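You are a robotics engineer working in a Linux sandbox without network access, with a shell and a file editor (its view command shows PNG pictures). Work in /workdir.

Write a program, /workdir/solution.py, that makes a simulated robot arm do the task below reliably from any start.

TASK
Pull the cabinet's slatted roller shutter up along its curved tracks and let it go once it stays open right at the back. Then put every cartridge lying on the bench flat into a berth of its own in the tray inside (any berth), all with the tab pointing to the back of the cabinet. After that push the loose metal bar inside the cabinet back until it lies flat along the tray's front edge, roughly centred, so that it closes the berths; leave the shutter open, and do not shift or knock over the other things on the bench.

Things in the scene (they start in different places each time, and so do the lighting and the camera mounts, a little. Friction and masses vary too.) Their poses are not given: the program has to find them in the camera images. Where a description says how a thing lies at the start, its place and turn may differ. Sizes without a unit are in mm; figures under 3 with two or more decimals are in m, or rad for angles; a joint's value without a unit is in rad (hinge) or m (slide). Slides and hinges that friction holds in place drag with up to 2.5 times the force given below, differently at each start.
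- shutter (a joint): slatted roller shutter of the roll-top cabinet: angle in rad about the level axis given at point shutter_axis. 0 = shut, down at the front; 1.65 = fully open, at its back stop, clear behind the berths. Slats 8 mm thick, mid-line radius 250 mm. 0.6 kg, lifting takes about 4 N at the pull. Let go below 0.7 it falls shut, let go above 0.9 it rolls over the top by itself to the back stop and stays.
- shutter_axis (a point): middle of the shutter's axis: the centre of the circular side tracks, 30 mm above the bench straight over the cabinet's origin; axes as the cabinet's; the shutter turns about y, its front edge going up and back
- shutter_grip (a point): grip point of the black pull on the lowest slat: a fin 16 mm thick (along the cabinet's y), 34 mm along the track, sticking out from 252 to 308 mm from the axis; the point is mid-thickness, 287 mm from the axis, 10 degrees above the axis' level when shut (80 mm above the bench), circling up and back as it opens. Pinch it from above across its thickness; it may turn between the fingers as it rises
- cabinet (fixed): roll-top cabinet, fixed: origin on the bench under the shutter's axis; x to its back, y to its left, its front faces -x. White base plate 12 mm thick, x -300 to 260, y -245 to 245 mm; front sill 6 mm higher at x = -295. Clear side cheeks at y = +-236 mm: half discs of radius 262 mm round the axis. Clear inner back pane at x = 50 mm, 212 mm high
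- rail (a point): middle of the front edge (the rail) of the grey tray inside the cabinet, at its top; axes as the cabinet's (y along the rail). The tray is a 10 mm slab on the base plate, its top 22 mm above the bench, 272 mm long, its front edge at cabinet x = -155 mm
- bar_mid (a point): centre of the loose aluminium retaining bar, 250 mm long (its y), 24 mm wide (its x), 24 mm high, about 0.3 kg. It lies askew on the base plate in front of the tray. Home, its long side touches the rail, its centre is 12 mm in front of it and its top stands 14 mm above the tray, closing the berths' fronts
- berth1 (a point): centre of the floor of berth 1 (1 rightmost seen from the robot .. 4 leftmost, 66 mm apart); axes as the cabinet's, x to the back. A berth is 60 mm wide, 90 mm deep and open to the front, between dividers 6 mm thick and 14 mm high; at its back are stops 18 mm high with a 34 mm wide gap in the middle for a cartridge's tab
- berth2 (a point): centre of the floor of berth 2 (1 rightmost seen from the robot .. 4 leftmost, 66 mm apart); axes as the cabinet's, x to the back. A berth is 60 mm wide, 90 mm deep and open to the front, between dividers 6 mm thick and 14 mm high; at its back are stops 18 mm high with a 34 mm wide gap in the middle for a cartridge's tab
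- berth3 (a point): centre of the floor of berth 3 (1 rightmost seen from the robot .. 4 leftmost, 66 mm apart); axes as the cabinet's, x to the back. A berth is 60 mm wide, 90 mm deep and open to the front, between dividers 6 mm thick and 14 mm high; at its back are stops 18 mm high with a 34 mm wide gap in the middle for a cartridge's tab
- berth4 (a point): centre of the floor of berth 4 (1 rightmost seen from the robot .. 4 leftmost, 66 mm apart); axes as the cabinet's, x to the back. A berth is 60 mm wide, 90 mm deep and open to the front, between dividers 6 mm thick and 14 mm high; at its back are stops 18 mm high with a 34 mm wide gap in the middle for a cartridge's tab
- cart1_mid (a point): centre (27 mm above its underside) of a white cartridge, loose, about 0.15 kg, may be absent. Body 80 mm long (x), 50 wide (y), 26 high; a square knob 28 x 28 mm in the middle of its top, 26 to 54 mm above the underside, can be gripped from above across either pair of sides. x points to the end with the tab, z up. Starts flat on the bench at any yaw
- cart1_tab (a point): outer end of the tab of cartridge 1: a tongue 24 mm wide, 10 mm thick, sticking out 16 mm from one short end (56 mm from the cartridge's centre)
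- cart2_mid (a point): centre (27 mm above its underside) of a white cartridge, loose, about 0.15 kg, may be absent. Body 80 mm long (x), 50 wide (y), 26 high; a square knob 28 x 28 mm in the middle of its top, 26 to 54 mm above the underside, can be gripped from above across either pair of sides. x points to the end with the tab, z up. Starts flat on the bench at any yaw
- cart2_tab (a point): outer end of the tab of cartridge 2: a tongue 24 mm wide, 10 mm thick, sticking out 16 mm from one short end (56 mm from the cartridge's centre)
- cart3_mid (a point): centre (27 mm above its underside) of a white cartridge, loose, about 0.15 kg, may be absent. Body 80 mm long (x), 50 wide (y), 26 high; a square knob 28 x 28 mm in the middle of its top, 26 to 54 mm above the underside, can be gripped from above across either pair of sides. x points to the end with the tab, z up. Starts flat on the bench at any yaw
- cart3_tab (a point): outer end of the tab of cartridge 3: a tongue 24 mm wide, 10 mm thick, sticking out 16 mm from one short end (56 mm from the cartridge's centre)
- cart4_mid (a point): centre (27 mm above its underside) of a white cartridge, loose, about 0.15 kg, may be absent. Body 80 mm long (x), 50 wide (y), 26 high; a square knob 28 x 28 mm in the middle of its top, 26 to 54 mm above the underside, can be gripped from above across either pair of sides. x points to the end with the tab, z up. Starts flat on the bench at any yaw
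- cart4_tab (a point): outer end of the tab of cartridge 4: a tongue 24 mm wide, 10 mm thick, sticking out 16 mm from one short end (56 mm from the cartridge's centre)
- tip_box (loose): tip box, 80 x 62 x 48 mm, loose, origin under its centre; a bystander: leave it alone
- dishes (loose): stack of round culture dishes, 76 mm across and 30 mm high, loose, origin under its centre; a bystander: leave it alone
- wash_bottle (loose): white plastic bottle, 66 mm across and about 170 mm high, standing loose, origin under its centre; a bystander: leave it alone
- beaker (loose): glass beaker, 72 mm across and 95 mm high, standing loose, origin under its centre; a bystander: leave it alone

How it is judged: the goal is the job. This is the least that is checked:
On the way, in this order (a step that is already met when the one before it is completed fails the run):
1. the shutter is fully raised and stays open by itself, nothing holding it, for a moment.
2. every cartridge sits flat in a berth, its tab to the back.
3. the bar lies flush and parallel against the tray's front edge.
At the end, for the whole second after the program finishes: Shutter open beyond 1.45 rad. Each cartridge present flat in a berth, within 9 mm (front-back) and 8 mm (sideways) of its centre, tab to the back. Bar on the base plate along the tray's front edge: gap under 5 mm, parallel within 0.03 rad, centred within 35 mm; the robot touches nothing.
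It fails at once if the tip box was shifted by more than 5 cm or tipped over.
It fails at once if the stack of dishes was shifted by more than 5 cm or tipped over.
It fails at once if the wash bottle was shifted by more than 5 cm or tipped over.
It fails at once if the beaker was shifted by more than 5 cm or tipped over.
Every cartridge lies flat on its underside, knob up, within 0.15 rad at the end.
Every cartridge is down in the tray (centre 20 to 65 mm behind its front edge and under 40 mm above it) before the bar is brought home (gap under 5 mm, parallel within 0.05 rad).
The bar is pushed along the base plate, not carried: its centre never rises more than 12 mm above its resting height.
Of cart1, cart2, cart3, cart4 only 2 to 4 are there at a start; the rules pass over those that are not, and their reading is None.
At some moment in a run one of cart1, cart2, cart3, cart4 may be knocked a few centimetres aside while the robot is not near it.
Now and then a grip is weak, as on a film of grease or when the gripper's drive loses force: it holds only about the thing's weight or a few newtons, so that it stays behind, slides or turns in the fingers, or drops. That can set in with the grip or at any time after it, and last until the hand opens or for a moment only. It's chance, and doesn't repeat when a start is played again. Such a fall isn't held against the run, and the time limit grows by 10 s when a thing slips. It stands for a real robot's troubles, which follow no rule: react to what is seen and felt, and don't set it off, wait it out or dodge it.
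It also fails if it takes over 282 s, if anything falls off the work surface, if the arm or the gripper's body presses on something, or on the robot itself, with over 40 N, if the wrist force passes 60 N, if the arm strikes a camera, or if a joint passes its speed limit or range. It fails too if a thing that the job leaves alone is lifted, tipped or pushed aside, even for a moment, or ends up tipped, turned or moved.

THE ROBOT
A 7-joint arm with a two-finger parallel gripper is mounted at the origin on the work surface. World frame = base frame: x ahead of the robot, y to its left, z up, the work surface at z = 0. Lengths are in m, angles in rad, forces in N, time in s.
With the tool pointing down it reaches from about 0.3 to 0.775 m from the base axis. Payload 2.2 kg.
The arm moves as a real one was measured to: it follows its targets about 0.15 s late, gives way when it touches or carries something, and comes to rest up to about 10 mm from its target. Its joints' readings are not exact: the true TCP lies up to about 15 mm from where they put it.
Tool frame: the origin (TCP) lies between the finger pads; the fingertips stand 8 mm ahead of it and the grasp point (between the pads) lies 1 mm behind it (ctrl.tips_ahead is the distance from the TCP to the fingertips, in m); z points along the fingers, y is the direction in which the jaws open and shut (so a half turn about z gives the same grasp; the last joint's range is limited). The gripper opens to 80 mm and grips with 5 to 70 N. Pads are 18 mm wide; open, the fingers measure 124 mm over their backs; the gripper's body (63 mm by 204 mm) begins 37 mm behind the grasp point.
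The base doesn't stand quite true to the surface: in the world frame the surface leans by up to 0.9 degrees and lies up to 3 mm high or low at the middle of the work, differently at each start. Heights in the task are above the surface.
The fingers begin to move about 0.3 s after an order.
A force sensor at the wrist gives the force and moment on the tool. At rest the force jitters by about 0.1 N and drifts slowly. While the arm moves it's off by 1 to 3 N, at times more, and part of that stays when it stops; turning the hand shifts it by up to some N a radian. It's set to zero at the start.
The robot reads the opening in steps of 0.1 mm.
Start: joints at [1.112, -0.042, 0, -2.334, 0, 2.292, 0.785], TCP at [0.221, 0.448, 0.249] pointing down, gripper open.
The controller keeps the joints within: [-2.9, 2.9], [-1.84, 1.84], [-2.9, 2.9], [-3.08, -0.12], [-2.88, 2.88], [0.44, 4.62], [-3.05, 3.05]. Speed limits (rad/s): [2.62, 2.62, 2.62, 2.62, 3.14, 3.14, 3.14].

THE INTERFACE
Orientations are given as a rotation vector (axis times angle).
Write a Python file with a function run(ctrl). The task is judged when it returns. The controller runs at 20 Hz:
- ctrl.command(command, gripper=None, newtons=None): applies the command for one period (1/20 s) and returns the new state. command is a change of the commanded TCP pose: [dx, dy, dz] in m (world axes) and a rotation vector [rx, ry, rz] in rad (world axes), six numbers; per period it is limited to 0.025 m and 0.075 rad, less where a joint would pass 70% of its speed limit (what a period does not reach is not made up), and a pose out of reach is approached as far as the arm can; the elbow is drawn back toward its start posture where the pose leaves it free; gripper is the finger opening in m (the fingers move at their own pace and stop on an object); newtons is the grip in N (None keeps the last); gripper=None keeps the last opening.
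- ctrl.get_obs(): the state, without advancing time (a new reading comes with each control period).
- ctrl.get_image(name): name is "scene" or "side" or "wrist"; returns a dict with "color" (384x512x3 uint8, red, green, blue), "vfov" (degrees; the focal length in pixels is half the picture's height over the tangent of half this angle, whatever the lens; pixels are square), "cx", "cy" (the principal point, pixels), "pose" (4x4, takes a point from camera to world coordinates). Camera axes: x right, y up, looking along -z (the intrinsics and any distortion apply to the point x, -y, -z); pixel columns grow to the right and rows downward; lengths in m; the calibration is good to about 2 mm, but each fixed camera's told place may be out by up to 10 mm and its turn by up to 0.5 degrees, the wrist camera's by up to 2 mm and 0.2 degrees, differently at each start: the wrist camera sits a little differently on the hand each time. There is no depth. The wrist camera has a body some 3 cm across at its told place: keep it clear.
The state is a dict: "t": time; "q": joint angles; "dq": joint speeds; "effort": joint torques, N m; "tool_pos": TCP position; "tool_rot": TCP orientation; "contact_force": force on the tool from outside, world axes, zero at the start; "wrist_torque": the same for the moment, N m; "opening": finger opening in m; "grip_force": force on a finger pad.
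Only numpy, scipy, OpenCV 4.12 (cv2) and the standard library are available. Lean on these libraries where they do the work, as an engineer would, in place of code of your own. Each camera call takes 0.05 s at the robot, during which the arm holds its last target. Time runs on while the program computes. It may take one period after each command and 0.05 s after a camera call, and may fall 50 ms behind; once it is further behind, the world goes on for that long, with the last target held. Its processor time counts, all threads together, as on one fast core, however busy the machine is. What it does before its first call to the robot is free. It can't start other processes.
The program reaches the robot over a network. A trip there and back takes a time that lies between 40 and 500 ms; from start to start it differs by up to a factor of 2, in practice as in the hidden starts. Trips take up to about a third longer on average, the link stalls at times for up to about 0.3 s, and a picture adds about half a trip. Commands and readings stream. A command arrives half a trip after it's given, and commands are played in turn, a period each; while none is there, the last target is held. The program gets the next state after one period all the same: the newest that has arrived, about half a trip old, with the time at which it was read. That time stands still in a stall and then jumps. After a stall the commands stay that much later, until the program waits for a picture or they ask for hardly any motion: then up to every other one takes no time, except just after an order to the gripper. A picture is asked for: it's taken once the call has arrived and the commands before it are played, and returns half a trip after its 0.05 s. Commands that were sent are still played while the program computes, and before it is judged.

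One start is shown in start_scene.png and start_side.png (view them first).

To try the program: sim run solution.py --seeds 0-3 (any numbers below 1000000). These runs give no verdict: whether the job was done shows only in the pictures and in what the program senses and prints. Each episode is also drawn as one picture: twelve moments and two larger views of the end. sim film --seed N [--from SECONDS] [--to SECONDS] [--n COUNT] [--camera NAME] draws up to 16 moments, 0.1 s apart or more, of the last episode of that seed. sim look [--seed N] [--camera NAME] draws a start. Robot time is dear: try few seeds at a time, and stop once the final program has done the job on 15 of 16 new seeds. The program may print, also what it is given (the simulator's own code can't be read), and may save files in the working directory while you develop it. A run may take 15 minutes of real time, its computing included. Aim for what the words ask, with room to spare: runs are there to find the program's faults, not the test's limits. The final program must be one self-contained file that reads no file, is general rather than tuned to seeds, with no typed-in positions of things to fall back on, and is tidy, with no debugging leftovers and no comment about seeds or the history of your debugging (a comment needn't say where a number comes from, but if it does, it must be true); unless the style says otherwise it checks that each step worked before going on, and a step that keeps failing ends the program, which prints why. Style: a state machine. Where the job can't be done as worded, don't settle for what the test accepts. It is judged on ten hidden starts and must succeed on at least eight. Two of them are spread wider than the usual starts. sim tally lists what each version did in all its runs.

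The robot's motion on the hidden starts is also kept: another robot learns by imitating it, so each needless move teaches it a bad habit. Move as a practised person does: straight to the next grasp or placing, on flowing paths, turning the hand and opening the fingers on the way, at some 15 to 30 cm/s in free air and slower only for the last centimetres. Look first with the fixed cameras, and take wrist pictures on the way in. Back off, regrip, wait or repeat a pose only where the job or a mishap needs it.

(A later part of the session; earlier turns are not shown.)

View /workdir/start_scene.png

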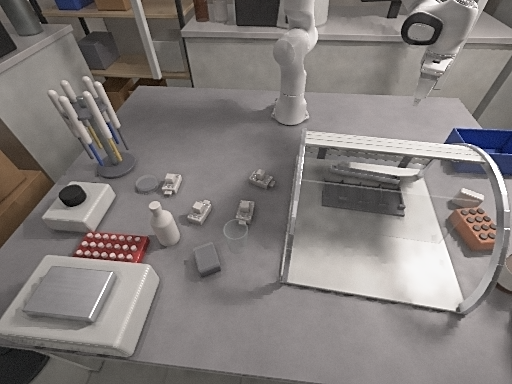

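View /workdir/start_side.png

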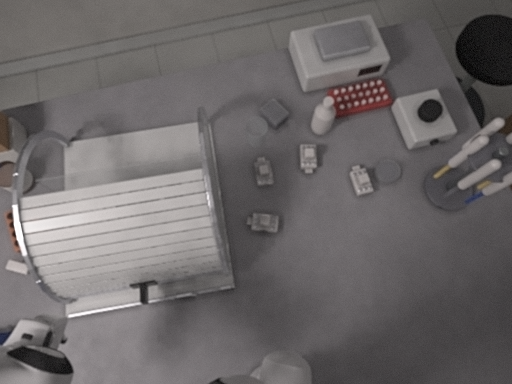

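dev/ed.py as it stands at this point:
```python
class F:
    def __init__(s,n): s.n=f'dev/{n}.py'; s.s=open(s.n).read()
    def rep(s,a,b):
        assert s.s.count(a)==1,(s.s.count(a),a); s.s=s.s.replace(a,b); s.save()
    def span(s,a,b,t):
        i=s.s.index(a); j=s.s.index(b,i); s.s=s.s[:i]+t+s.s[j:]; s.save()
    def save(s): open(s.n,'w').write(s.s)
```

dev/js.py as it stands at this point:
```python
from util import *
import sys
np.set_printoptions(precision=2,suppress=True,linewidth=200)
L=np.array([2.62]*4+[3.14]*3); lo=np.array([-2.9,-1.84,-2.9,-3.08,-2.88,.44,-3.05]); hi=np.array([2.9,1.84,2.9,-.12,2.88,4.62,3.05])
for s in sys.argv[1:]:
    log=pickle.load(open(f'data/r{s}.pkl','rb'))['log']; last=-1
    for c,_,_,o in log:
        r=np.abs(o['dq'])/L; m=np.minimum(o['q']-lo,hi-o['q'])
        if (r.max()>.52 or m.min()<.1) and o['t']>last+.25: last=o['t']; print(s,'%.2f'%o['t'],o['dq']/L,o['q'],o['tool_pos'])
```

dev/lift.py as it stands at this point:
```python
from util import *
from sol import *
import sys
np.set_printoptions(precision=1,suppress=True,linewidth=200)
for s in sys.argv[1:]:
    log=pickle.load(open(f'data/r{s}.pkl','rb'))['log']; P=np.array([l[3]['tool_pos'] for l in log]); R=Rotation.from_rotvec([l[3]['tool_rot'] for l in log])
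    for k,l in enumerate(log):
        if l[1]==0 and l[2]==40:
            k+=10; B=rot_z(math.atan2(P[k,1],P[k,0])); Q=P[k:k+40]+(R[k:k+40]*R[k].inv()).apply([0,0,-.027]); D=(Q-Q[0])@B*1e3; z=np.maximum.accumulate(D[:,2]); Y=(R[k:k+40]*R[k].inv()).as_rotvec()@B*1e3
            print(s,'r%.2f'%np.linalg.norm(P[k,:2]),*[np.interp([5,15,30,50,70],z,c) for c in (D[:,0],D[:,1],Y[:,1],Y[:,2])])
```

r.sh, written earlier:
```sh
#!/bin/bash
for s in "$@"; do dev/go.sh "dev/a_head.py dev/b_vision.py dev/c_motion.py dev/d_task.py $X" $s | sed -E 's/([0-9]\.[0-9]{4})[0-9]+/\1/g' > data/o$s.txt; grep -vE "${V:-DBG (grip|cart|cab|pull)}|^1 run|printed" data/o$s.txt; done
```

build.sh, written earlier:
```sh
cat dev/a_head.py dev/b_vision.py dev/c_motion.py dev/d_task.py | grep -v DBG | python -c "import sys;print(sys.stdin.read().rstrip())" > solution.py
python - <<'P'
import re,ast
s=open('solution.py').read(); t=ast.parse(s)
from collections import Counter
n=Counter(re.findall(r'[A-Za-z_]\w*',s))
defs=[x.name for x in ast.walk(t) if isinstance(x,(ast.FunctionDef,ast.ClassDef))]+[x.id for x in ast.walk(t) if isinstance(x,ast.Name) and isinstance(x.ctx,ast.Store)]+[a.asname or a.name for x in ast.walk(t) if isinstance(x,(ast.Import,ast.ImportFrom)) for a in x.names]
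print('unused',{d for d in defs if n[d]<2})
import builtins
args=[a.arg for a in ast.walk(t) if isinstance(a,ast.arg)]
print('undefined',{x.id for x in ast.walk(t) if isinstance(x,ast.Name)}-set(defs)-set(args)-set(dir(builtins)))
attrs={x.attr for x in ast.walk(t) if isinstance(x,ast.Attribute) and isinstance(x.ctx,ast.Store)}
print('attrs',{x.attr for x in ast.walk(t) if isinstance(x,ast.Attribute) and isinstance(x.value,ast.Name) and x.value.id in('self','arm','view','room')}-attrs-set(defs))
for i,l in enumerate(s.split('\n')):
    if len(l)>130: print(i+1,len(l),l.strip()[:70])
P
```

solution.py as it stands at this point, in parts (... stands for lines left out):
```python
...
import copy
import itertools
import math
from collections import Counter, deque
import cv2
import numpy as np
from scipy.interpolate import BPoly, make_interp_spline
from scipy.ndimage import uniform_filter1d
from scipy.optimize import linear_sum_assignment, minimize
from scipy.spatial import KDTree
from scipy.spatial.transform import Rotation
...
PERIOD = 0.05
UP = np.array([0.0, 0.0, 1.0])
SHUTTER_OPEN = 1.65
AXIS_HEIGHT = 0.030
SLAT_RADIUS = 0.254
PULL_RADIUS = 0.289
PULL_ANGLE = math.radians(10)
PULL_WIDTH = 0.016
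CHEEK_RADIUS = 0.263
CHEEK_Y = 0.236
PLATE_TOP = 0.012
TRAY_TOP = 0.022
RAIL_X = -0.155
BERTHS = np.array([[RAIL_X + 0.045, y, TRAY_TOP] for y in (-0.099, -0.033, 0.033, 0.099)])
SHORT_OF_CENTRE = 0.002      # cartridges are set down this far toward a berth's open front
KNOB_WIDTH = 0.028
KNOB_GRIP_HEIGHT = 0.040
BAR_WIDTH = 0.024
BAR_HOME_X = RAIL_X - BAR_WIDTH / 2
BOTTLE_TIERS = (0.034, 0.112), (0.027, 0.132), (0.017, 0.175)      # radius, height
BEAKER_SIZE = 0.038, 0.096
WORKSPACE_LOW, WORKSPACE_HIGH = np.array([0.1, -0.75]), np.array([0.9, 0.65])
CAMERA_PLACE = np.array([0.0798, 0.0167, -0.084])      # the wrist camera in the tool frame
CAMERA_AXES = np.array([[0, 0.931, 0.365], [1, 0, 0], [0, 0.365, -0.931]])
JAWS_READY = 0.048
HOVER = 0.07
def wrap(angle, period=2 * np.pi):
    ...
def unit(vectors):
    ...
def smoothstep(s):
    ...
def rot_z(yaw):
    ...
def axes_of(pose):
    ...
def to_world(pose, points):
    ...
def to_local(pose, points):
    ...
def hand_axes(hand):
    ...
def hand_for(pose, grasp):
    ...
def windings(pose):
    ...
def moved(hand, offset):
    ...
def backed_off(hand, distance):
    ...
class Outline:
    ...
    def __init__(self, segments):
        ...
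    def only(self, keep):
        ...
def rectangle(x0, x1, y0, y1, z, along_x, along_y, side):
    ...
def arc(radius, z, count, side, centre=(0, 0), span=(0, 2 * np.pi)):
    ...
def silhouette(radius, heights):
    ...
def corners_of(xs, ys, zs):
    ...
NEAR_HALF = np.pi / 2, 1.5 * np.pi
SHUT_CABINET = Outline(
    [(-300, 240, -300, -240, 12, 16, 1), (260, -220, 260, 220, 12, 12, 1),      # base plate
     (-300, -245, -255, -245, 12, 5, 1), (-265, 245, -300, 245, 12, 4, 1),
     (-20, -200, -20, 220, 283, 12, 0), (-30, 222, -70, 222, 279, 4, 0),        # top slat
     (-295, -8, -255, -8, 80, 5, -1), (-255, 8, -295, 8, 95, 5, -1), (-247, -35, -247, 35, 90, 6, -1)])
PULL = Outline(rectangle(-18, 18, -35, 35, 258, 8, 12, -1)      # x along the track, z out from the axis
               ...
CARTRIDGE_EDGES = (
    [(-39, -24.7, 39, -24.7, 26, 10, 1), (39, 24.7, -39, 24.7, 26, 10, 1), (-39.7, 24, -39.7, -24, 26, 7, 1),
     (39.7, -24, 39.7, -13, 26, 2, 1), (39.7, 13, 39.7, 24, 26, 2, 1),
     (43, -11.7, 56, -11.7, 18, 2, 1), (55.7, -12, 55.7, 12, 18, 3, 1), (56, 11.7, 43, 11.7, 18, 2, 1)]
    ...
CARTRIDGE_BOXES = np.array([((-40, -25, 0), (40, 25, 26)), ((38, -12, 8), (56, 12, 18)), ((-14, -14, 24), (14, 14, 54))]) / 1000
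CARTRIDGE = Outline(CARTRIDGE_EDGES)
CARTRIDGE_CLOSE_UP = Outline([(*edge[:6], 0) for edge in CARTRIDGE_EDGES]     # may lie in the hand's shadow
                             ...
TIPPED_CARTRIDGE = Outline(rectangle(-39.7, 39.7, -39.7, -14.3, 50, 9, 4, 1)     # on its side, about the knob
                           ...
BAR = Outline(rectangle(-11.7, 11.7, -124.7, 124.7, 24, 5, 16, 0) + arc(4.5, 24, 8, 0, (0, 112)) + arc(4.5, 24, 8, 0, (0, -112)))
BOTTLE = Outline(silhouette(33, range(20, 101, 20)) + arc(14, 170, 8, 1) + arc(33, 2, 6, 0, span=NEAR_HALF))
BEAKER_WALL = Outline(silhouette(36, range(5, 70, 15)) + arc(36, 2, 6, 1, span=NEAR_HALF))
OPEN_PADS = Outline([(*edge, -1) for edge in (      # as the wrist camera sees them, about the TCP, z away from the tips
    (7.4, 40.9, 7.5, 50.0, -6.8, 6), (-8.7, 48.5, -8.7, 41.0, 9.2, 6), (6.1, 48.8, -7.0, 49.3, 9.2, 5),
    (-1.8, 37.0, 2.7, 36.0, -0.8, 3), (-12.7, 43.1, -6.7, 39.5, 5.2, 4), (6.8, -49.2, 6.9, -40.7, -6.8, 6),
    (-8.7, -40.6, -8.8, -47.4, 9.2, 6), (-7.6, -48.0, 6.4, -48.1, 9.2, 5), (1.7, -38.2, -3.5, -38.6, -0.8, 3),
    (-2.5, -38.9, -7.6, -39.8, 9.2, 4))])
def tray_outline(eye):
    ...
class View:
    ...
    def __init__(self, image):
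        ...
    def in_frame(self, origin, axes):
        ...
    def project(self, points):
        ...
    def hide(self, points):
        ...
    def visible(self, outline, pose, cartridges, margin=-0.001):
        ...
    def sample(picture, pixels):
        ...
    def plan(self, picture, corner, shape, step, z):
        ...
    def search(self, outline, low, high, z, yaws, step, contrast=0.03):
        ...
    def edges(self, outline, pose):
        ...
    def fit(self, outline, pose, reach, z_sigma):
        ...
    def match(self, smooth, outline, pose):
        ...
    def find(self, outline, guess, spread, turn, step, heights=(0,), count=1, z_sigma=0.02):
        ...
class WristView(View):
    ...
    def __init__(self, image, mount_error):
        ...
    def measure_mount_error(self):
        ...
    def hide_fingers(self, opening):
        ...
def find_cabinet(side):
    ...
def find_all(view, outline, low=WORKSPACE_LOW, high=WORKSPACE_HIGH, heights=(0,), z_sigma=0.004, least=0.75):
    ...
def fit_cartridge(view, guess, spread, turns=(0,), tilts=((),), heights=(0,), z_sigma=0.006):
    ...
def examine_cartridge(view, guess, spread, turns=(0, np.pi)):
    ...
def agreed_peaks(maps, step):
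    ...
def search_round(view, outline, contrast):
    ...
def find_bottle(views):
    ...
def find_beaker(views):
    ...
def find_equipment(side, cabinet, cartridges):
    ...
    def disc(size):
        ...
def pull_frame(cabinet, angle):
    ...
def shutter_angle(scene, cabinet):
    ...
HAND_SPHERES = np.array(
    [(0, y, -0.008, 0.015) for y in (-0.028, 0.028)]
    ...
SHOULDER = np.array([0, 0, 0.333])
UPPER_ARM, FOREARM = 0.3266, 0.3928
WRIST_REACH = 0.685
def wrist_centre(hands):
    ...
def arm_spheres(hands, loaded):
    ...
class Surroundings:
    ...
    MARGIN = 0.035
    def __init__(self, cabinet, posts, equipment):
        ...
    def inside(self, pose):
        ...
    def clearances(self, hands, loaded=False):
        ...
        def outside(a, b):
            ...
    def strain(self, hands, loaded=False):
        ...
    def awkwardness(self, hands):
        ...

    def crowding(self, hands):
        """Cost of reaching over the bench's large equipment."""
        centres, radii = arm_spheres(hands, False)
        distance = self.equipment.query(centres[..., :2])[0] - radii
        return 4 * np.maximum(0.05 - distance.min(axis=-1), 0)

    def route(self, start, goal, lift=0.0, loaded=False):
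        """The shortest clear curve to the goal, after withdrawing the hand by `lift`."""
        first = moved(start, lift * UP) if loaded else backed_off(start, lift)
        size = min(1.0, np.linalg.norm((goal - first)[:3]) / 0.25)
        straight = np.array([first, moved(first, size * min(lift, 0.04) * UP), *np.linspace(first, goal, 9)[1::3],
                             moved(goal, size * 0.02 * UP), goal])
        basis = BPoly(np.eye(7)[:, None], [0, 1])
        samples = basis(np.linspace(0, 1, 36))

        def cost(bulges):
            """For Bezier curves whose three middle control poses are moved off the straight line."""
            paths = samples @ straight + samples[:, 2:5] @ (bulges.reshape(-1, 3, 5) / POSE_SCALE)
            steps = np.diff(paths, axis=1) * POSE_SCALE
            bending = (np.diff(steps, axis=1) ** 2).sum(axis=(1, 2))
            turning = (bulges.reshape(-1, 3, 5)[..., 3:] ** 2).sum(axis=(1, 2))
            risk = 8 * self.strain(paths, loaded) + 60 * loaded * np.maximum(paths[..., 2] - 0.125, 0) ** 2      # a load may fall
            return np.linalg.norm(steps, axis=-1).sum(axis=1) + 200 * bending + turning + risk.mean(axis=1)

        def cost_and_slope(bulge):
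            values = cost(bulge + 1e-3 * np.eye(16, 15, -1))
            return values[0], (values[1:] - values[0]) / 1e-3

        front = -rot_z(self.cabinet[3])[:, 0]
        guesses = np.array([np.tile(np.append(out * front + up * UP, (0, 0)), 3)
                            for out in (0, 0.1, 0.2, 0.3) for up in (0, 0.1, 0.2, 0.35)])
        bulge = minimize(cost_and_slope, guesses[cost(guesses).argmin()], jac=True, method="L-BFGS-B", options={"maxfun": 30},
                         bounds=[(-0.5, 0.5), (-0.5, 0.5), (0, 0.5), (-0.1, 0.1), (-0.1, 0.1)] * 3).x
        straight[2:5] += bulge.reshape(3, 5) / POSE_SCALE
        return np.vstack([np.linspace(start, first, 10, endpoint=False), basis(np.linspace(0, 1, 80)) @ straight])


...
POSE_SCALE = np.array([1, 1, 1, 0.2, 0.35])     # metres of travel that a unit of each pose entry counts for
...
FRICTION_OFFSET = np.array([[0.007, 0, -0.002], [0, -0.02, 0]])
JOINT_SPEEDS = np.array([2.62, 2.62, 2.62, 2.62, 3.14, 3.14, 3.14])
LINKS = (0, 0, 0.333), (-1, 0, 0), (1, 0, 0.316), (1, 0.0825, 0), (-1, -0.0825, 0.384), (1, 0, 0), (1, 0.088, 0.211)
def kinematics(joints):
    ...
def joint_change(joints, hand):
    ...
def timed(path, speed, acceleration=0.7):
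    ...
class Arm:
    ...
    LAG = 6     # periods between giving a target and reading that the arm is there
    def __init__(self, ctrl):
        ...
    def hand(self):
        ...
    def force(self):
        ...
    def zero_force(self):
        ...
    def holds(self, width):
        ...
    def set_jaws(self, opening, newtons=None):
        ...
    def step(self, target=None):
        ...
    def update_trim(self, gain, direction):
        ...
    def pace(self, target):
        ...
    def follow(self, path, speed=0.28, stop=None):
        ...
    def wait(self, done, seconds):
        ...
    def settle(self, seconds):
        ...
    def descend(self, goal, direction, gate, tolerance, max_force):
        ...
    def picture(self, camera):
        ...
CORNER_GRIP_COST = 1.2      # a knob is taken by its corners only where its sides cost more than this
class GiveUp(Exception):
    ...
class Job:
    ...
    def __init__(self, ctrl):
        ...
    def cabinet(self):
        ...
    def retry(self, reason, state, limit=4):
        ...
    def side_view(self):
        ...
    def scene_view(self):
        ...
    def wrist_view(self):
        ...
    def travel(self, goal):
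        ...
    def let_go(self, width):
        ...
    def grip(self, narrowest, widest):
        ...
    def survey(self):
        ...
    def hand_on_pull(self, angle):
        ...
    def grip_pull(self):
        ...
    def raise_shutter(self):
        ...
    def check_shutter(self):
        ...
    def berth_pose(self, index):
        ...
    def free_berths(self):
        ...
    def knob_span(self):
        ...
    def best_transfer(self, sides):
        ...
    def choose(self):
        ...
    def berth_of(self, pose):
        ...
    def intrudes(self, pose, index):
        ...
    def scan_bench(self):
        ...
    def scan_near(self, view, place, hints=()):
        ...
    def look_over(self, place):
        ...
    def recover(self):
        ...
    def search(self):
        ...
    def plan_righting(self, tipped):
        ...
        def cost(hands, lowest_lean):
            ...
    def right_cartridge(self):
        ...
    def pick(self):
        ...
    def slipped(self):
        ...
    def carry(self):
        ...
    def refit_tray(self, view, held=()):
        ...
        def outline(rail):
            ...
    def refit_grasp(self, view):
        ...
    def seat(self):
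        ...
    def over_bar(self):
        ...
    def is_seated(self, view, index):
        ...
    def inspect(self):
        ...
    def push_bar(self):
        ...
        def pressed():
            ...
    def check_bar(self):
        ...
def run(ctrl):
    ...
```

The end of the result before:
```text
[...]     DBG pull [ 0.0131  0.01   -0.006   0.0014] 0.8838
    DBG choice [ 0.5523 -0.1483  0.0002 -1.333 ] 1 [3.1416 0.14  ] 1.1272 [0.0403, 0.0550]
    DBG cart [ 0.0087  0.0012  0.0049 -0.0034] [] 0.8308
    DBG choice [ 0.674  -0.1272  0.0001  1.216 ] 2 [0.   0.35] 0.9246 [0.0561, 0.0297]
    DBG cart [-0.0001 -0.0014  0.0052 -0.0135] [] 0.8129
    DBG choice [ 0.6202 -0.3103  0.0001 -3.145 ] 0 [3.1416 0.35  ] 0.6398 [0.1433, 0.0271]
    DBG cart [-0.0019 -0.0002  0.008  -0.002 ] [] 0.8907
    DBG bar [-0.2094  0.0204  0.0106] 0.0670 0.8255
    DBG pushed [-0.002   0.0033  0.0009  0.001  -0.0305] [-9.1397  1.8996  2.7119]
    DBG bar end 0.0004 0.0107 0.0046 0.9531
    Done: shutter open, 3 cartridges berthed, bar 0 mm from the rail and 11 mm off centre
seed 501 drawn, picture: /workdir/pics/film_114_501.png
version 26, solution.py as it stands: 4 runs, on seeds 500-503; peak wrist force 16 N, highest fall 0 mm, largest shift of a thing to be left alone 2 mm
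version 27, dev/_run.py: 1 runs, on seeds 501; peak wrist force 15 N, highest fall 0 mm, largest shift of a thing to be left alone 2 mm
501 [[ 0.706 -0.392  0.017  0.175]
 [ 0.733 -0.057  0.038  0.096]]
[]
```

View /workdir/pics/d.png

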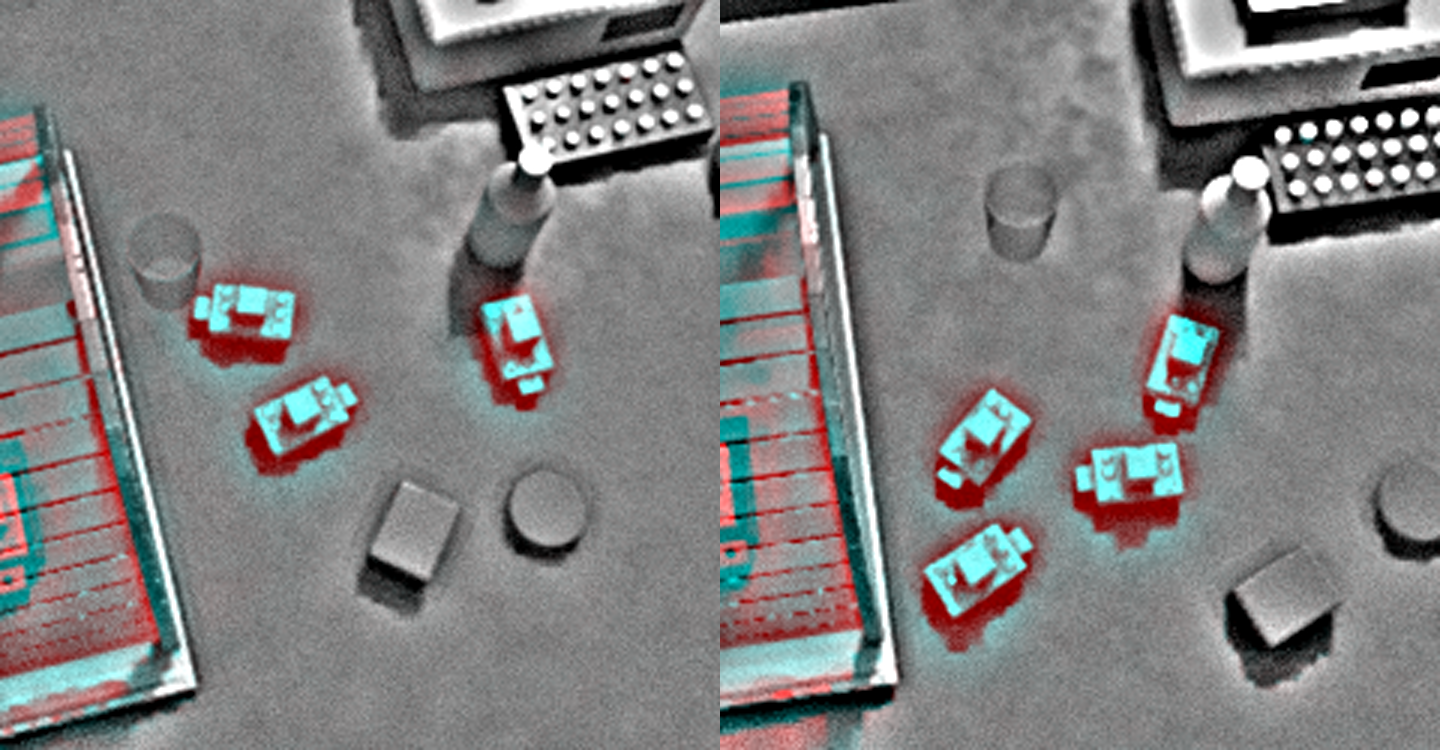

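```bash
cd /workdir && cat > dev/e20.py <<'E'
from ed import F
c=F('c_motion')
c.rep('''    def route(self''','''    def sidestep(self, place):
        """A small shift for a load lifted here: away from any post close by, and against the arm's outward drift."""
        shift = -0.003 * unit(place[:2])
        away = min(place[:2] - self.posts[:, :2], key=np.linalg.norm)
        if np.linalg.norm(away) < 0.115:
            shift += 0.007 * unit(away)
        return np.append(shift, 0)

    def route(self''')
c.rep('''        first = moved(start, lift * UP) if loaded else backed_off(start, lift)
''','''        withdrawal = [moved(start, s * lift * UP + math.sqrt(s) * self.sidestep(start)) if loaded else backed_off(start, s * lift)
                      for s in np.linspace(0, 1, 11)]
        first = withdrawal.pop()
''')
c.rep("np.linspace(start, first, 10, endpoint=False)","withdrawal")
E
python dev/e20.py; python dev/js.py 501; V='DBG (held|tray|seat|cart|cab|pull)' dev/r.sh 501 | cut -c1-150; python dev/lift.py 501; sim tally | tail -2
```

```text
501 29.58 [-0.18  0.35  0.19  0.16 -0.45  0.17  0.55] [-0.24 -0.23  0.72 -2.72  0.24  2.72  0.74] [0.4  0.18 0.2 ]
501 35.29 [ 0.39  0.23 -0.45  0.18  0.51  0.04 -0.52] [ 0.47 -0.26 -0.77 -2.75 -0.18  2.9   0.66] [ 0.44 -0.1   0.22]
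501 35.59 [ 0.16  0.26 -0.06  0.16  0.59  0.   -0.47] [ 0.81 -0.05 -1.08 -2.61  0.42  2.91  0.14] [ 0.48 -0.14  0.19]
seed 501: ran (55.59 s, 1.13 s of it while the program computed)
  peaks (forces smoothed over 0.04 s; joint_speed as a share of its limit): {'wrist_N': 18.07, 'joint_speed': 0.67}
    DBG choice [ 0.5522 -0.1484  0.0002 -1.33  ] 2 [3.1416 0.14  ] 1.1265 [0.0404, 0.0550]
    DBG choice [ 0.6744 -0.1276  0.0001  1.2112] 1 [0.   0.35] 0.9144 [0.0569, 0.0314]
    DBG choice [ 0.6205 -0.3105  0.     -3.1445] 0 [3.1416 0.35  ] 0.6252 [0.1439, 0.0278]
    DBG placed 0 [0.0012 0.0005 0.0028] 0.0033 [] 0.8054
    DBG placed 1 [ 0.0038 -0.0019  0.0029] -0.0155 [] 0.8727
    DBG placed 2 [0.0013 0.0008 0.0039] -0.0153 [] 0.8649
    DBG bar [-0.2083  0.0198  0.0102] 0.0567 0.9125
    DBG pushed [-0.0021  0.0021  0.0016  0.0012 -0.0325] [-9.6201  0.9373  3.52  ]
    DBG bar end 0.0004 0.0104 0.0058 0.9482
    Done: shutter open, 3 cartridges berthed, bar 0 mm from the rail and 10 mm off centre
seed 501 drawn, picture: /workdir/pics/film_115_501.png
501 r0.58 [  0.9   1.    1.2  -1.4 -68.1] [ -0.7  -0.5  -0.2  -0.4 -12.5] [ 1.6  4.   5.4  6.8 45.9] [-2.3 -2.5 -2.5 -0.6 62.1]
501 r0.69 [  0.6   0.8   0.6  -1.8 -16.7] [ -4.4  -6.   -7.   -8.4 -14.2] [1.  0.6 0.7 1.3 6.3] [ -7.8 -10.4 -11.2 -12.2 -18.7]
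501 r0.69 [  2.3   3.5   4.4   2.8 -86.3] [-1.2 -1.1  0.1  1.4 15.6] [  1.8  -4.8 -10.  -10.9  24.9] [ -4.9  -8.   -8.7  -4.8 245.5]
version 27, dev/_run.py: 1 runs, on seeds 501; peak wrist force 15 N, highest fall 0 mm, largest shift of a thing to be left alone 2 mm
version 28, dev/_run.py: 1 runs, on seeds 501; peak wrist force 18 N, highest fall 0 mm, largest shift of a thing to be left alone 0 mm
```

```bash
cd /workdir && bash dev/build.sh; sed -n '/^class Arm/,/def survey/p;/-- cartridges/,/def pick/p' solution.py
```

```text
unused {'run'}
undefined set()
attrs set()
class Arm:
    """Streams hand poses to the robot and trims out the error with which it follows them."""

    LAG = 6     # periods between giving a target and reading that the arm is there

    def __init__(self, ctrl):
        self.ctrl = ctrl
        self.obs = ctrl.get_obs()
        self.sent = np.array(self.obs["tool_pos"]), Rotation.from_rotvec(self.obs["tool_rot"])
        self.target = np.zeros(5)
        self.home = self.target = self.hand
        self.recent = deque([self.target] * (self.LAG + 3), maxlen=self.LAG + 3)
        self.friction = 1.0     # the share of FRICTION_OFFSET that is applied
        self.trim = np.zeros(6)
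        self.trims = deque([self.trim] * self.LAG, maxlen=self.LAG)
        self.trimmed_at = None
        self.tare = np.zeros(3)
        self.order = {}

    @property
    def hand(self):
        axes = Rotation.from_rotvec(self.obs["tool_rot"]).as_matrix()
        yaw = self.target[3] + wrap(math.atan2(axes[0, 1], -axes[1, 1]) - self.target[3])
        return np.array([*self.obs["tool_pos"], yaw, math.asin(axes[2, 0])])

    @property
    def force(self):
        return self.obs["contact_force"] - self.tare

    def zero_force(self):
        self.tare = np.array(self.obs["contact_force"])

    def holds(self, width):
        return self.obs["opening"] > width - 0.005

    def set_jaws(self, opening, newtons=None):
        """The order goes out with the next step."""
        self.order = {"gripper": opening, "newtons": newtons}

    def step(self, target=None):
        """Command one period."""
        self.target = self.target if target is None else np.array(target)
        move = (self.target - self.recent[-1])[:3]
        self.recent.append(self.target)
        needed, build_up = (-np.sign(move[2]), 0.013) if abs(unit(move)[2]) > 0.7 else (1, 0.06)
        self.friction = needed + (self.friction - needed) * math.exp(-np.linalg.norm(move) / build_up)
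        offset = self.trim + self.friction * (FRICTION_OFFSET @ rot_z(math.atan2(self.target[1], self.target[0])).T).ravel()
        position = self.target[:3] + offset[:3]
        rotation = Rotation.from_rotvec(offset[3:]) * Rotation.from_matrix(hand_axes(self.target))
        shift, turn = position - self.sent[0], (rotation * self.sent[1].inv()).as_rotvec()
        share = 1 / max(1, np.linalg.norm(shift) / 0.024, np.linalg.norm(turn) / 0.074)
        self.sent = self.sent[0] + share * shift, Rotation.from_rotvec(share * turn) * self.sent[1]
        self.trims.append(self.trim)
        self.obs = self.ctrl.command(share * np.append(shift, turn), **self.order)
        self.order = {}

    def update_trim(self, gain, direction):
        """Take out the error that is not explained by an uncertain delay, lag along `direction` or trim still under way."""
        if self.obs["t"] == self.trimmed_at:
            return
        self.trimmed_at = self.obs["t"]
        position, rotation = self.obs["tool_pos"], Rotation.from_rotvec(self.obs["tool_rot"])
        past = np.array(self.recent)[:6]
        errors = np.hstack([past[:, :3] - position, (Rotation.from_matrix(hand_axes(past)) * rotation.inv()).as_rotvec()])
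        errors -= self.trim - self.trims[0]
        errors[:, :3] -= np.outer(np.clip(errors[:, :3] @ direction, -0.005, 0.005), direction)
        limit = np.repeat([0.04, 0.25], 3)
        self.trim = np.clip(self.trim + gain * np.clip(0, errors.min(axis=0), errors.max(axis=0)), -limit, limit)

    def pace(self, target):
        """The share of the way to a target that one period can cover with no joint above half its speed limit."""
        joints = np.array(self.obs["q"])
        for _ in range(3):
            joints += joint_change(joints, self.target)
        return 1 / max(1, np.abs(joint_change(joints, target) / (0.5 * PERIOD * JOINT_SPEEDS)).max())

    def follow(self, path, speed=0.28, stop=None):
        """Move along the path; False if `stop` ended the move early."""
        targets = timed(np.array(path), speed)
        last = len(targets) - 1
        at = make_interp_spline(np.arange(len(targets)), targets, k=1)
        phase = 0.0
        while phase < last:
            phase = min(phase + self.pace(at(min(phase + 1, last))), last)
            self.step(at(phase))
            if stop and stop():
                return False
        return True

    def wait(self, done, seconds):
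        for _ in range(round(seconds / PERIOD)):
            if done():
                return True
            self.step()
        return done()

    def settle(self, seconds):
        self.wait(lambda: False, seconds)

    def descend(self, goal, direction, gate, tolerance, max_force):
        """Close in on the goal along `direction`, lining up on the way. The last `gate` metres are entered once
        the hand is on the line to within `tolerance` (along x, y, z). False if something is in the way."""
        left = float((goal[:3] - self.target[:3]) @ direction)
        aside = self.target - moved(goal, -left * direction)
        blend = max(0.3, math.sqrt(np.linalg.norm(aside * POSE_SCALE) / 0.1))
        speed, lined_up, trim = 0.0, False, self.trim
        for tick in itertools.count(1):
            time = tick * PERIOD
            error = (goal - self.hand)[:3]
            error -= (error @ direction) * direction
            if left >= gate or not lined_up:
                close = np.linalg.norm(error / tolerance) < 1 and np.abs(goal - self.hand)[3:].max() < 0.04
                lined_up = time > blend + (0 if close else 2.5)
            if time > 0.45 and np.linalg.norm(self.force) < 5:
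                self.update_trim(0.3 / (1 + speed / 0.05), direction)
            room = max(left if lined_up else left - gate, 0)
            speed = min(speed + 0.6 * PERIOD, 0.025 + 1.1 * max(left, 0), math.sqrt(0.6 * room), room / PERIOD)
            left -= speed * PERIOD
            self.step(moved(goal, -left * direction) + aside * (1 - smoothstep(time / blend)))
            if -self.force @ direction > max_force or np.linalg.norm(self.force) > 15:
                self.trim = trim
                return False
            if left < 1e-5 and time >= blend:
                return True

    def picture(self, camera):
        image = self.ctrl.get_image(camera)
        self.obs = self.ctrl.get_obs()
        self.recent.extend([self.target] * self.LAG)
        return image


# ---------------------------------------------------------------- the job

CORNER_GRIP_COST = 1.2      # a knob is taken by its corners only where its sides cost more than this


class GiveUp(Exception):
    """A step keeps failing."""


class Job:
    """The state machine: each state acts, checks the outcome and returns the next state."""

    def __init__(self, ctrl):
        self.arm = Arm(ctrl)
        self.failures = Counter()
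        self.room = None
        self.camera_shift = np.zeros(3)     # from the side camera's coordinates to the arm's
        self.mount_error = np.zeros(3)
        self.tray_fits = 0
        self.shutter = 0.0
        self.total = 0                      # how many cartridges there are
        self.start_places = None            # where on the bench they were found
        self.loose = []                     # poses of those still to be berthed
        self.tipped = []                    # poses of those lying on their side
        self.filled = set()                 # indices of the berths in use
        self.cartridge = None               # the one being moved, ...
        self.grasp = None                   # ... the hand's pose in its frame ...
        self.berth = None                   # ... and where it goes
        self.path = None
        self.refused = []                   # hand poses at which a pick met an obstacle
        self.blocked = False                # whether the last try at seating one met an obstacle
        self.bar = None

    @property
    def cabinet(self):
        return self.room.cabinet

    def retry(self, reason, state, limit=4):
        self.failures[reason] += 1
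        if self.failures[reason] > limit:
            raise GiveUp(reason)
        print(f"{self.arm.obs['t']:.1f} s: {reason}; trying again")
        return state

    def side_view(self):
        return View(self.arm.picture("side")).in_frame(-self.camera_shift, np.eye(3))

    def scene_view(self):
        return View(self.arm.picture("scene"))

    def wrist_view(self):
        view = WristView(self.arm.picture("wrist"), self.mount_error)
        view.hide_fingers(self.arm.obs["opening"])
        return view

    def travel(self, goal):
        """Go to a pose with an empty hand, first rising out from among things if it is low."""
        lift = max(0.0, self.cabinet[2] + 0.095 - self.arm.target[2])
        self.arm.follow(self.room.route(self.arm.target, goal, lift))

    def let_go(self, width):
        if not self.arm.wait(lambda: self.arm.obs["opening"] > width + 0.003, 3.0):
            raise GiveUp("the fingers do not open")

    def grip(self, narrowest, widest):
        """Wait for the closing fingers to stop; True if they hold something of a fitting width."""
        arm = self.arm
        arm.wait(lambda: not arm.holds(narrowest) or (arm.obs["opening"] < widest + 0.002 and arm.obs["grip_force"] > 10), 1.3)
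        return arm.holds(narrowest) and arm.obs["opening"] < widest + 0.005

    # -- shutter

    def survey(self):
    # -- cartridges

    def berth_pose(self, index):
        return np.append(to_world(self.cabinet, BERTHS[index]), self.cabinet[3])

    @property
    def free_berths(self):
        return [index for index in range(len(BERTHS)) if index not in self.filled]

    @property
    def knob_span(self):
        """The knob's width between the fingers."""
        return KNOB_WIDTH * (abs(math.cos(self.grasp[3])) + abs(math.sin(self.grasp[3])))

    def best_transfer(self, sides):
        """The cartridge, grasp and berth that give little travel and good clearance, with `sides` grasp directions to
        choose from. Returns the worst cost among all the loose cartridges, then index, pose, grasp and berth."""
        room, berths = self.room, self.free_berths
        yaws = np.linspace(-np.pi / 2, 1.5 * np.pi, sides, endpoint=False)
        grasps = np.array([(0, 0, KNOB_GRIP_HEIGHT, yaw, lean) for yaw in yaws for lean in 0.07 * np.arange(-6, 11)])
        sources = [source for pose in self.loose for source in windings(pose)]
        picks = np.vstack([hand_for(pose, grasps) for pose in sources])
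        places = np.vstack([hand_for(self.berth_pose(index), grasps) for index in berths])
        pick_cost = (room.awkwardness(picks) + room.crowding(picks) + 0.5 * np.abs(picks[:, 4])
                     + 20 * np.maximum(-0.45 - picks[:, 4], 0) + 0.03 * (picks[:, 3] - self.arm.target[3]) ** 2)
        for hand in self.refused:
            pick_cost += 5 * (np.linalg.norm((picks - hand) * POSE_SCALE, axis=1) < 0.045)
        carry_cost = np.array([0.03 * (pose[3] - self.cabinet[3]) ** 2 for pose in sources])
        # A cartridge held crosswise hides most of the tray.
        grasp_cost = np.where(np.abs(np.sin(2 * grasps[:, 3])) > 0.1, CORNER_GRIP_COST, 0.35 * np.sin(grasps[:, 3]) ** 2)
        place_cost = room.awkwardness(places).reshape(len(berths), -1) + 0.3 * BERTHS[berths, 1:2]
        cost = pick_cost.reshape(len(sources), 1, -1) + carry_cost[:, None, None] + grasp_cost + place_cost
        cost = cost.reshape(len(self.loose), 3, len(berths), len(grasps))
        in_berth = np.array([[self.intrudes(pose, index) for index in berths] for pose in self.loose])
        pairs = cost.min(axis=(1, 3)) + 20 * (in_berth.sum(axis=0) - in_berth)
        assignment = linear_sum_assignment(pairs)
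        which, berth = min(zip(*assignment), key=lambda pair: pairs[pair])
        turn, grasp = divmod(cost[which, :, berth].argmin(), len(grasps))
        return pairs[assignment].max(), which, sources[3 * which + turn], grasps[grasp], berths[berth]

    def choose(self):
        if self.tipped and (not self.loose or self.room.inside(self.tipped[0])):
            return self.right_cartridge
        if self.loose and self.free_berths:
            transfer = self.best_transfer(4)
            if transfer[0] > CORNER_GRIP_COST:
                transfer = self.best_transfer(24)
            _, which, self.cartridge, self.grasp, self.berth = transfer
            del self.loose[which]
            if min(self.room.clearances(hand_for(self.cartridge, self.grasp))) < -0.01:
                raise GiveUp("a cartridge lies where the hand has no room to take it")
            return self.pick
        if len(self.filled) >= self.total:
            return self.inspect
        return self.retry("a cartridge is not seen, upright or on its side", self.search, limit=3)

    def berth_of(self, pose):
        """The berth in which a cartridge at this pose sits properly, if any."""
        offsets = np.abs((to_local(self.cabinet, pose[:3]) - BERTHS - (0.001, 0, 0)) / (0.008, 0.008, 0.013)).max(axis=1)
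        seated = offsets.min() < 1 and abs(wrap(pose[3] - self.cabinet[3])) < 0.15 and len(pose) == 4
        return int(offsets.argmin()) if seated else None

    def intrudes(self, pose, index):
        """Whether a cartridge at this pose reaches into a berth."""
        x, y, _ = to_local(self.berth_pose(index), pose[:3])
        return abs(x) < 0.105 and abs(y) < 0.056

    def scan_bench(self):
        """Renew the list of loose cartridges outside the cabinet, from the side camera."""
        view = self.side_view()
        inside = [pose for pose in self.loose if self.room.inside(pose)]
        start_area = self.start_places.min(axis=0) - 0.12, self.start_places.max(axis=0) + 0.12
        for area in (start_area, (WORKSPACE_LOW, WORKSPACE_HIGH)):
            self.loose = inside + [pose for pose in find_all(view, CARTRIDGE, *area) if not self.room.inside(pose)]
            if len(self.loose) + len(self.filled) >= self.total:
                return
        if not self.loose and not self.tipped:
            self.tipped = find_all(view, TIPPED_CARTRIDGE, least=0.8)

    def scan_near(self, view, place, hints=()):
        """Sort the cartridges that a wrist picture shows around a place into berthed, loose and tipped ones."""
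        area = place[:2] - 0.17, place[:2] + 0.17, self.cabinet[2] + np.array([0, 0.014, 0.028])
        self.loose = []
        for guess in [*find_all(view, CARTRIDGE, *area, 0.01, 0.38), *hints]:
            known = [*self.loose, *map(self.berth_pose, self.filled)]
            if len(known) >= self.total or any(math.dist(guess[:2], other[:2]) < 0.045 for other in known):
                continue
            pose, match = examine_cartridge(view, guess, 0.018)
            if match > 0.64 and self.berth_of(pose) is None:
                self.loose.append(pose)
            elif match > 0.64:
                self.filled.add(self.berth_of(pose))
        self.tipped = find_all(view, TIPPED_CARTRIDGE, *area, 0.01)

    def look_over(self, place):
        """Bring the wrist camera over a place and scan it. True if that turns up a cartridge."""
        now, berthed = self.arm.target, len(self.filled)
        spot = unit(place[:2]) * max(np.linalg.norm(place[:2]), 0.32)
        options = np.array(list(itertools.product((0.15, 0.21, 0.27), np.linspace(-1.5, 1.5, 7), (0, now[4]))))
        hands = np.array([backed_off(np.array([*spot, 0.05, now[3] + turn, lean]), distance) for distance, turn, lean in options])
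        self.travel(hands[np.argmin(self.room.awkwardness(hands) + np.abs(options) @ (5, 0.1, 0.1))])
        self.scan_near(self.wrist_view(), place)
        return bool(self.loose or self.tipped) or len(self.filled) > berthed

    def recover(self):
        """Look for a lost cartridge under the hand, and failing that on the whole bench."""
        arm = self.arm
        lost = arm.hand
        arm.set_jaws(JAWS_READY)
        self.look_over(lost)
        if not self.loose and not self.tipped:
            self.scan_bench()
        return self.choose

    def search(self):
        """Look over the cabinet's floor if the hand is there, then take the arm out of the side camera's way."""
        if self.room.inside(self.arm.target):
            for x, y in ((-0.21, 0.06), (-0.26, -0.16)):
                if self.look_over(to_world(self.cabinet, (x, y, 0))):
                    return self.choose
        self.travel(np.array([*self.arm.home[:3], np.clip(self.arm.target[3], -0.4, 4), 0]))
        self.scan_bench()
        return self.choose if self.loose or self.tipped else self.inspect

    def plan_righting(self, tipped):
        """Choose the grasp, and a free spot over which the hand has room to roll the cartridge most of the way back."""
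        def cost(hands, lowest_lean):
            return self.room.awkwardness(hands) + hands[:, 4] ** 2 + 20 * np.maximum(lowest_lean - hands[:, 4], 0)

        spots = [*self.start_places]
        if to_local(self.cabinet, tipped[:3])[0] < -0.37:
            spots.append(tipped[:2])
        options = []
        for pose, side, lean in itertools.product(windings(tipped), (1, -1), np.arange(0, 0.85, 0.1)):
            grasp = np.array([0, 0.002, 0.027, side * np.pi / 2, -side * lean])
            pick = hand_for(pose, grasp)
            ends = np.array([(*spot, self.cabinet[2] + 0.05, pick[3] + turn, pick[4] + 1.1 * side)
                             for spot in spots for turn in np.linspace(-3, 3, 13)])
            taken = np.array([any(math.dist(end[:2], other[:2]) < 0.08 for other in self.loose) for end in ends])
            total = (cost(pick[None], -0.45) + cost(ends, -0.6) + self.room.crowding(ends) + 20 * taken
                     + np.linalg.norm((ends - pick) * POSE_SCALE, axis=1))
            options.append((total.min(), pose, grasp, ends[total.argmin()]))
        return min(options, key=lambda option: option[0])[1:]

    def right_cartridge(self):
        """Take a cartridge that lies on its side by the knob, and set it on its edge so that it drops onto its underside."""
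        arm = self.arm
        arm.set_jaws(JAWS_READY)
        if len(self.filled) + 1 < self.total:
            self.scan_bench()
        pose, grasp, end = self.plan_righting(self.tipped[0])
        if min(self.room.clearances(hand_for(pose, grasp))) < 0:
            raise GiveUp("a cartridge lies on its side where the hand has no room to right it")
        self.travel(backed_off(hand_for(pose, grasp), HOVER + 0.015))
        seen, match = self.wrist_view().find(TIPPED_CARTRIDGE, pose, 0.02, 0.15, 0.002, (-0.008, 0, 0.008), 2, 0.004)[0]
        goal = hand_for(seen, grasp)
        arm.zero_force()
        if match > 0.55 and arm.descend(goal, hand_axes(goal)[:, 2], 0.035, 0.005, 10):
            arm.set_jaws(0, 40)
            if self.grip(KNOB_WIDTH, KNOB_WIDTH):
                path = self.room.route(goal, moved(end, HOVER * UP), HOVER, loaded=True)
                if not arm.follow(path, stop=lambda: not arm.holds(KNOB_WIDTH)):
                    return self.slipped()
                arm.zero_force()
                arm.descend(end, -UP, 0, 1, 8)
            arm.set_jaws(JAWS_READY)
            self.let_go(KNOB_WIDTH + 0.008)
        self.look_over(arm.target)
        if self.tipped or not self.loose:
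            return self.retry("a cartridge on its side has not been righted", self.choose, limit=3)
        return self.choose

    def pick(self):
```

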